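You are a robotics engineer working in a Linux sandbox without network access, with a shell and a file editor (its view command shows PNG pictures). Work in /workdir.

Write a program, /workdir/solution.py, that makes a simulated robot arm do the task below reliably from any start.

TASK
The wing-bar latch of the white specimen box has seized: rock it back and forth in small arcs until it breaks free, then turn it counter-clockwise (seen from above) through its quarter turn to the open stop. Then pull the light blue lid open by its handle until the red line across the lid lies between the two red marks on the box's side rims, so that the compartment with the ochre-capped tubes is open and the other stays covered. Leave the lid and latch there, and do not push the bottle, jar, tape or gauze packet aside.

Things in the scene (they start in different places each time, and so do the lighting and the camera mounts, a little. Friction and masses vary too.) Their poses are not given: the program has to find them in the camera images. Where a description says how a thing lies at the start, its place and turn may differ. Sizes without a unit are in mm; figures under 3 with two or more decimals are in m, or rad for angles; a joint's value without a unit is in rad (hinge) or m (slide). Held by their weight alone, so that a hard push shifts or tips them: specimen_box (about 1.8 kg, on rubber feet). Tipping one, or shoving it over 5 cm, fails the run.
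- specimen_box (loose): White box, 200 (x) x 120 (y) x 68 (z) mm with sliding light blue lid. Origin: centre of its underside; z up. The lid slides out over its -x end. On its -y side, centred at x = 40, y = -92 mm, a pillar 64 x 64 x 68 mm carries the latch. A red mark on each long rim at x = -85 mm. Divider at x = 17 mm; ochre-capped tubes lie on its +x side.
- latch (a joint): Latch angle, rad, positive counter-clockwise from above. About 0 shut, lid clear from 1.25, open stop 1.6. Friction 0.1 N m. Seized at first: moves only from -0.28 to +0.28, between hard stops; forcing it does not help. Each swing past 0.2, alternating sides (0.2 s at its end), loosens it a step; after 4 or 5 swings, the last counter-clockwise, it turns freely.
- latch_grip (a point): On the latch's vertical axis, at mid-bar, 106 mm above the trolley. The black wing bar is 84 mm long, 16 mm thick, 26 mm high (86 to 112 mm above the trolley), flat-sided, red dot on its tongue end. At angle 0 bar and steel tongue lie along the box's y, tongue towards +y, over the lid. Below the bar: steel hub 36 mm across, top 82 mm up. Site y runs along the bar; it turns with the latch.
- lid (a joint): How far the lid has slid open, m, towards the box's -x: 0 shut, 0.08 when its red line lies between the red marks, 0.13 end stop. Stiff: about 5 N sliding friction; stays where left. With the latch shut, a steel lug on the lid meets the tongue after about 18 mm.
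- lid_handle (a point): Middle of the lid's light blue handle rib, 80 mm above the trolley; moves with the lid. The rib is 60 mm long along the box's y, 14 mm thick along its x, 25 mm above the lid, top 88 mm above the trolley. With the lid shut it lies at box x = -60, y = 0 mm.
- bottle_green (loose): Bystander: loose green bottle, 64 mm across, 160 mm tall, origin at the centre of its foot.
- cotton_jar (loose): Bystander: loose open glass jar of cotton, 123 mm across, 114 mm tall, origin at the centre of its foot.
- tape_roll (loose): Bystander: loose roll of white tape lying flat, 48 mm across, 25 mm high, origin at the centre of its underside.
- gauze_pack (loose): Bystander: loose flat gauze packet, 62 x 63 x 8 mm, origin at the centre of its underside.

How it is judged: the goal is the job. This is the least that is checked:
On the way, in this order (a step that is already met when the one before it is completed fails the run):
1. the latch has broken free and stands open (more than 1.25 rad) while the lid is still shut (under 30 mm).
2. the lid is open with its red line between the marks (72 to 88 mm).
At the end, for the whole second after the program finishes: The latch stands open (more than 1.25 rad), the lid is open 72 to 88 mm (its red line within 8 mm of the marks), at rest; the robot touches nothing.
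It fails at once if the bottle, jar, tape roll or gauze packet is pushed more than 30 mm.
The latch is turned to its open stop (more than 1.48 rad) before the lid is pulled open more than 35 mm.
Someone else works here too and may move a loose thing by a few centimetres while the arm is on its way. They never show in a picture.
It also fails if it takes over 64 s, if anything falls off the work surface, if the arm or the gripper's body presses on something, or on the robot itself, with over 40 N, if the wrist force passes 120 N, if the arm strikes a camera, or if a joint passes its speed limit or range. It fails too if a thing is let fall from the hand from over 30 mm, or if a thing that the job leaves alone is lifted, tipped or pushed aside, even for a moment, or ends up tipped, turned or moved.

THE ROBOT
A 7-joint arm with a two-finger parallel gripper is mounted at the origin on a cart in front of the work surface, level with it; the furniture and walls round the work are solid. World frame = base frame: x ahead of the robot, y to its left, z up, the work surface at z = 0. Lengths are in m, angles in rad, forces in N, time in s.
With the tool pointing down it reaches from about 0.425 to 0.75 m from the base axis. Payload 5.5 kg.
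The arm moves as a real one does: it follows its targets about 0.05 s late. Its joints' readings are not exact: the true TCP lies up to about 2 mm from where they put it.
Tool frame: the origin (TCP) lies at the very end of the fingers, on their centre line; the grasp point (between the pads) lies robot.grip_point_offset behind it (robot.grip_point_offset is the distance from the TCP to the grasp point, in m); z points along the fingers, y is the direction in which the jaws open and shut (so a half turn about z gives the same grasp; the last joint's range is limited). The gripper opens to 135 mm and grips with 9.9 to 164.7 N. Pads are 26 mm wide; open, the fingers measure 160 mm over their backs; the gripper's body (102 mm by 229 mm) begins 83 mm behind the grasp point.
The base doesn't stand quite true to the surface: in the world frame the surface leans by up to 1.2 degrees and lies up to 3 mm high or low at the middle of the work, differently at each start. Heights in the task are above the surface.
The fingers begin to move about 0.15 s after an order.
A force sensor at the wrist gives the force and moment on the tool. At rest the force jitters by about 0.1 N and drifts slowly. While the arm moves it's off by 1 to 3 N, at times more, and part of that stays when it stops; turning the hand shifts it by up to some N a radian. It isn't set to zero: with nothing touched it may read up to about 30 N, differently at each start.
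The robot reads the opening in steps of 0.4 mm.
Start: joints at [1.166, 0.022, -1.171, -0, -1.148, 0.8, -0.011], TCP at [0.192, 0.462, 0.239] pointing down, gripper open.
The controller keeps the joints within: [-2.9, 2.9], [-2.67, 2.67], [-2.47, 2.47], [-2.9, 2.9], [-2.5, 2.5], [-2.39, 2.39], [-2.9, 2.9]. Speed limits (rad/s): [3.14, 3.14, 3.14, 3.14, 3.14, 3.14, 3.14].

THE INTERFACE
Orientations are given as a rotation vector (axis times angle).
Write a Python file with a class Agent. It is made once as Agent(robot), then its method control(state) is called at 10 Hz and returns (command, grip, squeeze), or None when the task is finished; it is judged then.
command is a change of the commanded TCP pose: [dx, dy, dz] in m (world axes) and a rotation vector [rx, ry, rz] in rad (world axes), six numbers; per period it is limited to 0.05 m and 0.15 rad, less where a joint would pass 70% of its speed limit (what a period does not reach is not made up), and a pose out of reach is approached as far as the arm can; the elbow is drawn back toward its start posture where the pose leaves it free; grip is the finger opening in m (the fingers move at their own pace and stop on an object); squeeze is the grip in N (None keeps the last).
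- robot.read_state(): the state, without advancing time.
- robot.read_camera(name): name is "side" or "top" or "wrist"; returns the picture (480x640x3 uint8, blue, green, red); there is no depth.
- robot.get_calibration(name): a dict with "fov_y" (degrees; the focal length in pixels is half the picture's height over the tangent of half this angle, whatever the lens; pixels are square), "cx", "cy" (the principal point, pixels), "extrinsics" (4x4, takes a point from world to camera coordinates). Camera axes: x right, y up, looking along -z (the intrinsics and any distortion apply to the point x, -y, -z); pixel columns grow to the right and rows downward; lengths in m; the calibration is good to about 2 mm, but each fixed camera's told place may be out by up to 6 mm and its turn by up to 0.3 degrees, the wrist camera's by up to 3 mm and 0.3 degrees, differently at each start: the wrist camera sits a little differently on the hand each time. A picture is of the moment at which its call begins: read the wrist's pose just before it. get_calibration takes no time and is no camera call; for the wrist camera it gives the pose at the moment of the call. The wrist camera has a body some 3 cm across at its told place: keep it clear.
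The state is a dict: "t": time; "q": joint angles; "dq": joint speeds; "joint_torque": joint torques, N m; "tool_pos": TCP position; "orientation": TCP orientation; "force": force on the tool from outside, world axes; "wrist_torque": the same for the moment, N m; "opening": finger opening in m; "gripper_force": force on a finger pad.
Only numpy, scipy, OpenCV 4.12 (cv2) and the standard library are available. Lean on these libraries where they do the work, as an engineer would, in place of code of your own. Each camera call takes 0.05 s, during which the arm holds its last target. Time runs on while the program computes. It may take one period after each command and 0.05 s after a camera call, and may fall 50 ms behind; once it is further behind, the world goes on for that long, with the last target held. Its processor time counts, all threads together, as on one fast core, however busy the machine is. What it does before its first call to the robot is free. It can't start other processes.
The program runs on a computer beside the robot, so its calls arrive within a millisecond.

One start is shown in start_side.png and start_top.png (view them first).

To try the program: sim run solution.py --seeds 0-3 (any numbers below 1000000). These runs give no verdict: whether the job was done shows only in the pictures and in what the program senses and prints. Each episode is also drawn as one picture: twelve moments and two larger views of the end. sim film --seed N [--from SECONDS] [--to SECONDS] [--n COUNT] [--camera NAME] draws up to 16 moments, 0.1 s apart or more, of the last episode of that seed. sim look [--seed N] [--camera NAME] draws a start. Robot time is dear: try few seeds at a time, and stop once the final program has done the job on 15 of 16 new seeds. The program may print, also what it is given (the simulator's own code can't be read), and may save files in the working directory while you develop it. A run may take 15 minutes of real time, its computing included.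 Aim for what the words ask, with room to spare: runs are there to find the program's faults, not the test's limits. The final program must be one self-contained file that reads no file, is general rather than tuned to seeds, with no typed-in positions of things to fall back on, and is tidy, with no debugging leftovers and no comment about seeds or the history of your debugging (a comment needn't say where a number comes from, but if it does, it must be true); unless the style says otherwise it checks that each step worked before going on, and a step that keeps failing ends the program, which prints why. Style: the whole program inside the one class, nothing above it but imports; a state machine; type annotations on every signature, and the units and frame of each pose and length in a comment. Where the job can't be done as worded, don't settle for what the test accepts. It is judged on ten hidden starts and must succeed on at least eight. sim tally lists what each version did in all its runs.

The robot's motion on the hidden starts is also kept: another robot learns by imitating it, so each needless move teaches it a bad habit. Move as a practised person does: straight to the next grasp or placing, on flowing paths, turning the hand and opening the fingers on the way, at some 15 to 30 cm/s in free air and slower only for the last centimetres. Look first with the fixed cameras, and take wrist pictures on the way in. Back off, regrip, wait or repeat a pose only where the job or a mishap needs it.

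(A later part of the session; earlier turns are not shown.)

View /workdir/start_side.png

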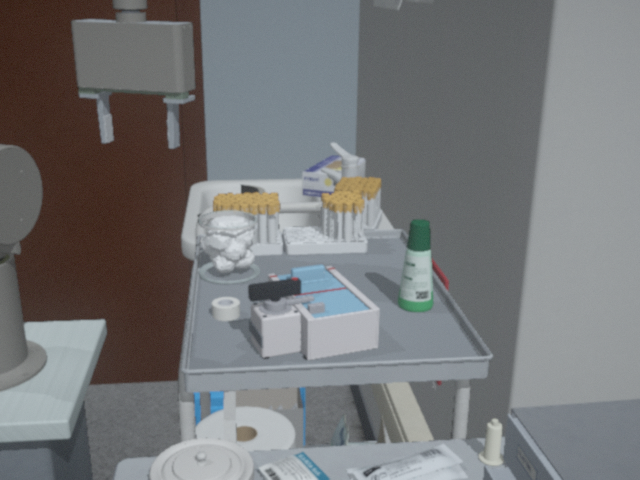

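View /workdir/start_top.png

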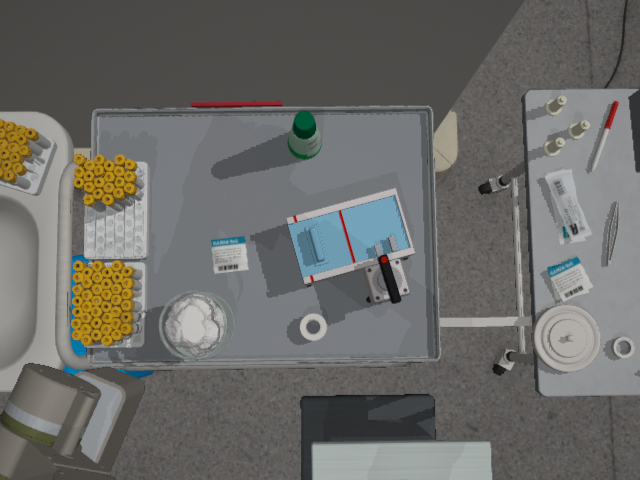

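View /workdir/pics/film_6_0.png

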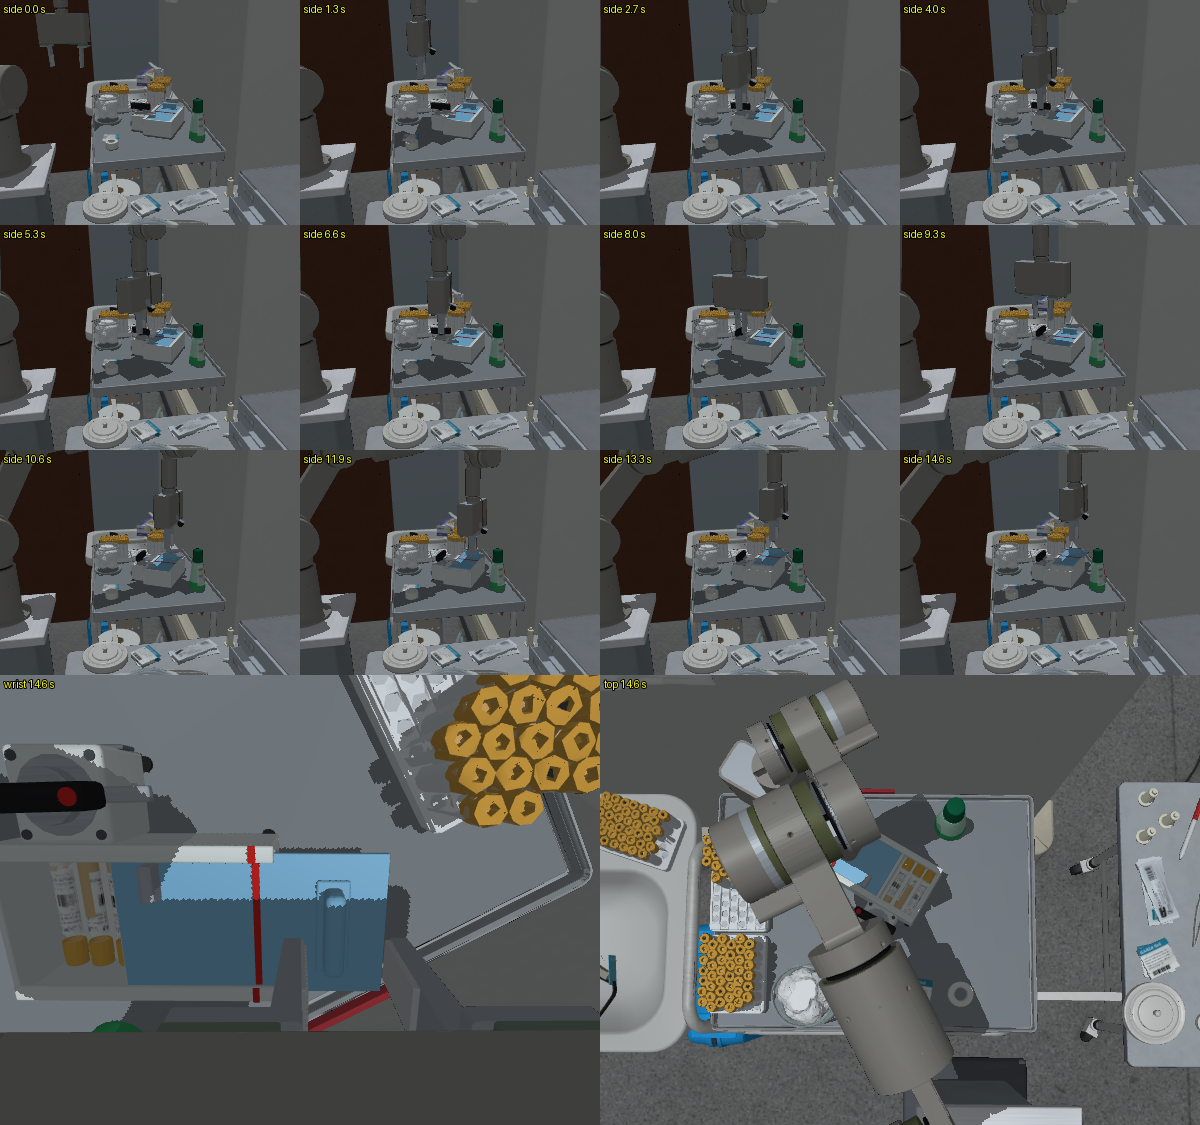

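```bash
cd /workdir; cat > mt.py <<'E'
import pickle,numpy as np,cv2
from scipy.spatial.transform import Rotation as R
np.set_printoptions(precision=2,suppress=True,linewidth=200)
ims=[]
for fn in ('d/p_0.504.pk','d/p_0.471.pk'):
    S,L=pickle.load(open(fn,'rb'));n,st,c,im=S[2]
    T=np.eye(4);T[:3,:3]=R.from_rotvec(st['orientation']).as_matrix();T[:3,3]=st['tool_pos']
    M=np.linalg.inv(T)@np.linalg.inv(c['extrinsics']);print(M[:3,3]*1e3,R.from_matrix(M[:3,:3]).as_euler('xyz',degrees=True),c['cx'],c['cy'],c['fov_y'])
for fn in ('d/r_6006.pk','d/r_6156.pk'):
    S,L,_=pickle.load(open(fn,'rb'));ims+=[np.hstack([s[2] for s in S[3:6]]),np.hstack([s[2] for s in S[6:8]]+[S[1][2]])];print(S[1][1]['cx'],S[1][1]['cy'],S[1][1]['fov_y'])
cv2.imwrite('m.png',np.vstack([i[:400] for i in ims]))
S,L,_=pickle.load(open('d/r_6006.pk','rb'))
for l in L:
    if 2.6<l['t']<4.5 or 9.9<l['t']<12.5: print(round(l['t'],2),(l['q']-L[25]['q'])*1e3,l['joint_torque'],R.from_rotvec(l['orientation']).as_matrix()[:2,2]*1e3,l['F'])
E
python3 mt.py
```

View /workdir/m.png

```text
[  90.51  -23.63 -193.54] [163.17  -0.    90.02] 317.9850056235842 241.49879304698504 61.08054471556032
[  90.52  -23.63 -193.54] [163.17  -0.    90.02] 317.9850056235842 241.49879304698504 61.08054471556032
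317.9850056235842 241.49879304698504 61.08054471556032
317.9850056235842 241.49879304698504 61.08054471556032
2.65 [ 0.    0.01 -0.01  0.   -0.03 -0.    0.74] [-11.51 -20.24  27.38  -2.97   8.69  -4.66  -1.22] [-0.36 -0.07] [0. 0. 0.]
2.75 [0. 0. 0. 0. 0. 0. 0.] [-11.62 -20.93  27.94  -3.01   8.71  -4.46  -0.81] [-0.32 -0.06] [-0.25  0.02  0.09]
2.85 [-0.07 -0.04 -0.08 -0.25 -0.47  0.43 -0.1 ] [-11.3  -21.43  28.38  -3.07   8.83  -4.45  -0.81] [-1.07 -0.68] [ -8.95 -16.79   4.44]
2.95 [-0.37 -0.03 -0.25  0.04  0.26 -0.02 -0.5 ] [-13.72 -40.32  22.57  -3.1    6.97  -5.15  -0.89] [-0.28  0.  ] [-0.14  1.57  4.53]
3.05 [-0.64 -0.06 -0.47  0.05  0.19 -0.42 21.08] [-13.5  -38.28  21.81  -3.05   6.78  -4.78   1.28] [-0.16  0.07] [-3.58  0.76 12.78]
3.15 [-0.67 -0.07 -0.49 -0.05  0.02 -0.26 97.52] [-12.94 -39.19  21.36  -3.06   6.82  -4.88   1.49] [-0.42 -0.16] [-7.1  -5.17 14.83]
3.25 [ -0.98  -0.13  -0.77  -0.03  -0.06  -0.13 181.72] [-11.61 -47.2   18.9   -3.09   6.21  -5.15   1.46] [-0.83 -0.32] [-11.7   -6.12  28.  ]
3.35 [ -1.1   -0.19  -1.12  -0.02  -0.    -0.13 235.78] [-12.29 -59.98  14.21  -3.04   4.94  -5.75   1.8 ] [-1.03 -0.41] [-12.01  -6.21  38.29]
3.45 [ -1.1   -0.9   -1.91  -0.04   0.13  -0.27 253.79] [-12.51 -61.34  12.61  -3.12   3.68  -6.45   1.33] [-0.87 -0.36] [-7.81 -4.76 37.23]
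3.55 [ -1.11  -1.95  -3.04  -0.05   0.26  -0.83 253.81] [-12.75 -62.56  12.06  -3.05   2.96  -6.2    1.58] [-0.31 -0.11] [-3.67 -3.04 33.98]
3.65 [ -1.1   -2.56  -3.72  -0.04   0.27  -1.32 253.81] [-13.01 -62.37  12.03  -3.07   2.69  -6.21   1.55] [0.09 0.09] [-3.18 -2.65 33.57]
3.75 [ -1.15  -2.85  -4.05  -0.02   0.26  -1.62 232.78] [-11.19 -62.68  12.09  -3.12   2.63  -5.98  -1.08] [0.3  0.21] [-4.01 -1.69 33.16]
3.85 [ -1.27  -3.12  -4.34   0.08   0.32  -2.37 157.05] [-12.43 -62.65  11.9   -3.14   2.4   -5.4   -1.44] [0.97 0.62] [-3.54  2.24 32.41]
3.95 [-1.24 -3.31 -4.54  0.18  0.37 -3.27 53.08] [-11.59 -63.28  11.66  -3.14   2.4   -4.66  -1.58] [1.78 1.12] [-4.41  8.02 30.72]
4.05 [ -1.18  -3.38  -4.6    0.34   0.4   -4.04 -56.33] [ -8.31 -63.12  11.38  -3.11   2.41  -4.31  -1.56] [2.46 1.6 ] [-5.95 14.67 30.65]
4.15 [  -1.14   -3.39   -4.6     0.47    0.43   -4.61 -146.  ] [ -2.43 -62.32  11.8   -3.14   2.66  -3.75  -1.42] [2.96 1.98] [-7.36 20.26 29.81]
4.25 [  -1.15   -3.38   -4.6     0.84    0.46   -4.88 -201.05] [  4.14 -60.45  12.85  -3.87   2.87  -3.44  -1.37] [3.07 2.43] [-5.49 18.63 29.69]
4.35 [  -0.52   -3.39   -4.59    0.63    0.47   -4.98 -219.78] [  6.12 -57.54  14.33  -3.81   3.24  -3.28  -1.04] [3.27 2.29] [-1.51 10.44 28.34]
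4.45 [  -0.3    -3.39   -4.6     0.54    0.47   -4.98 -220.82] [  8.04 -54.98  15.67  -3.79   3.65  -3.05  -0.97] [3.3  2.21] [ 0.17  7.23 27.95]
10.05 [  -8.02  373.63  513.12    0.09  168.29  304.28 -618.4 ] [-12.83 -29.08  58.38  -3.7   12.     4.68   1.17] [2.83 1.46] [0. 0. 0.]
10.15 [  -9.51  387.96  525.26    0.08  178.12  310.61 -491.01] [-11.71 -35.56  57.89  -3.67   9.15   4.87   1.52] [4.03 2.  ] [0. 0. 0.]
10.25 [  -9.86  391.6   526.18    0.09  180.08  310.7  -361.16] [-11.74 -36.88  46.46  -3.62   9.95   2.57   1.41] [3.25 1.65] [0. 0. 0.]
10.35 [  -9.86  391.55  520.55    0.08  180.89  308.72 -231.33] [-11.72 -40.62  22.65  -3.71   9.44  -6.49   1.49] [0.71 0.5 ] [ 0.21 -1.29  1.11]
10.45 [  -9.86  391.59  504.14    0.09  181.56  292.87 -121.36] [-11.68 -38.82  26.46  -3.68  10.15  -4.69   1.49] [0.77 0.53] [ 0.55  0.33 -0.24]
10.55 [ -9.86 391.58 489.37   0.09 182.8  278.69 -45.85] [-11.6  -34.32  26.18  -3.64   9.97  -4.93   1.15] [1.36 0.8 ] [ 0.88 -0.54  0.75]
10.65 [ -9.86 391.99 474.92   0.09 184.34 264.5   -7.24] [-14.84 -30.31  23.63  -3.8   10.32  -5.27   1.02] [2.17 1.16] [ 0.85 -1.1   1.72]
10.75 [-11.2  395.73 458.59   0.09 187.9  247.31   3.62] [-12.34 -34.64  26.01  -3.88   9.77  -4.85   0.86] [2.78 1.44] [ 0.51 -0.89  0.77]
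10.85 [-13.14 400.13 442.48   0.09 190.97 231.6    4.62] [-11.89 -35.78  26.81  -4.01   9.93  -4.91   0.82] [1.2  0.73] [ 0.39 -0.79 -0.09]
10.95 [-14.66 403.75 429.54   0.09 193.34 218.92   4.82] [-11.83 -36.82  27.35  -4.11   9.76  -4.77   0.97] [-0.16  0.12] [ 1.15 -0.8  -0.46]
11.05 [-15.61 405.74 424.33   0.09 194.35 213.65   4.94] [-11.8  -38.04  28.38  -4.24   9.84  -4.66   1.15] [-1.02 -0.26] [0. 0. 0.]
11.15 [-16.1  405.91 424.34   0.09 194.64 213.63   5.74] [-11.98 -35.4   28.69  -4.39   9.59  -5.01   0.88] [-0.87 -0.2 ] [0. 0. 0.]
11.25 [-16.3  406.13 424.33   0.09 194.66 213.63   5.73] [-11.99 -35.58  28.95  -4.42   9.48  -5.53   0.86] [-1.06 -0.28] [-0.03 -0.06  0.05]
11.35 [-16.38 406.34 424.33   0.09 194.65 213.23   5.73] [-12.03 -35.76  29.31  -4.58   9.35  -5.08   0.88] [-0.89 -0.21] [-0.47 -0.03 -0.09]
11.45 [-16.54 406.35 424.33   0.11 194.55 212.9    6.37] [-11.42 -34.11  29.92  -4.68   9.11  -5.56   0.68] [-0.71 -0.1 ] [-4.01 -0.53  1.28]
11.55 [-15.91 412.86 431.93   0.39 195.25 215.45   9.05] [  2.58 -16.39  51.19  -4.79  17.15  -0.92   0.61] [-1.52 -0.15] [-22.28   6.5   30.51]
11.65 [-10.8  433.16 457.38   0.37 203.79 232.46  15.41] [  3.08 -17.51  51.74  -4.61  17.1   -2.02   0.83] [-4.53 -1.54] [-22.55   5.    31.04]
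11.75 [ -2.56 459.17 489.73   0.38 217.51 252.35  23.68] [  1.67 -18.91  51.02  -4.7   16.44  -1.95   0.92] [-4.37 -1.5 ] [-22.58   4.76  31.08]
11.85 [  5.78 485.46 522.72   0.35 231.49 272.16  32.07] [  2.41 -20.03  50.72  -4.72  15.98  -1.56   0.96] [-3.56 -1.19] [-21.31   4.09  30.5 ]
11.95 [ 14.08 511.82 555.95   0.3  246.12 292.3   40.54] [  3.84 -21.35  50.55  -4.78  15.13  -0.84   0.93] [-2.3  -0.69] [-17.46   2.69  28.8 ]
12.05 [ 22.31 538.19 589.33   0.22 261.45 312.63  49.13] [  6.19 -22.59  50.13  -4.78  13.98   0.17   1.07] [-0.46  0.11] [-14.27   0.66  26.77]
12.15 [ 30.25 563.66 621.66   0.1  277.06 332.43  57.59] [  9.44 -24.53  49.62  -4.8   12.39   1.57   1.16] [1.99 1.19] [-7.85 -2.75 25.03]
12.25 [ 36.72 584.2  647.66   0.02 290.62 348.55  64.53] [ 11.61 -26.88  48.69  -4.72  10.49   2.48   1.09] [4.61 2.46] [-3.92 -3.89 23.77]
12.35 [ 40.63 596.88 663.67  -0.02 299.41 358.88  68.89] [ 13.37 -28.23  48.13  -4.69   9.44   3.13   1.14] [6.2  3.25] [-1.02 -5.11 22.83]
12.45 [ 41.95 601.41 669.25  -0.01 303.23 363.12  70.47] [ 13.   -29.11  47.67  -4.74   9.26   3.09   1.25] [6.75 3.56] [-1.21 -4.99 22.82]
```

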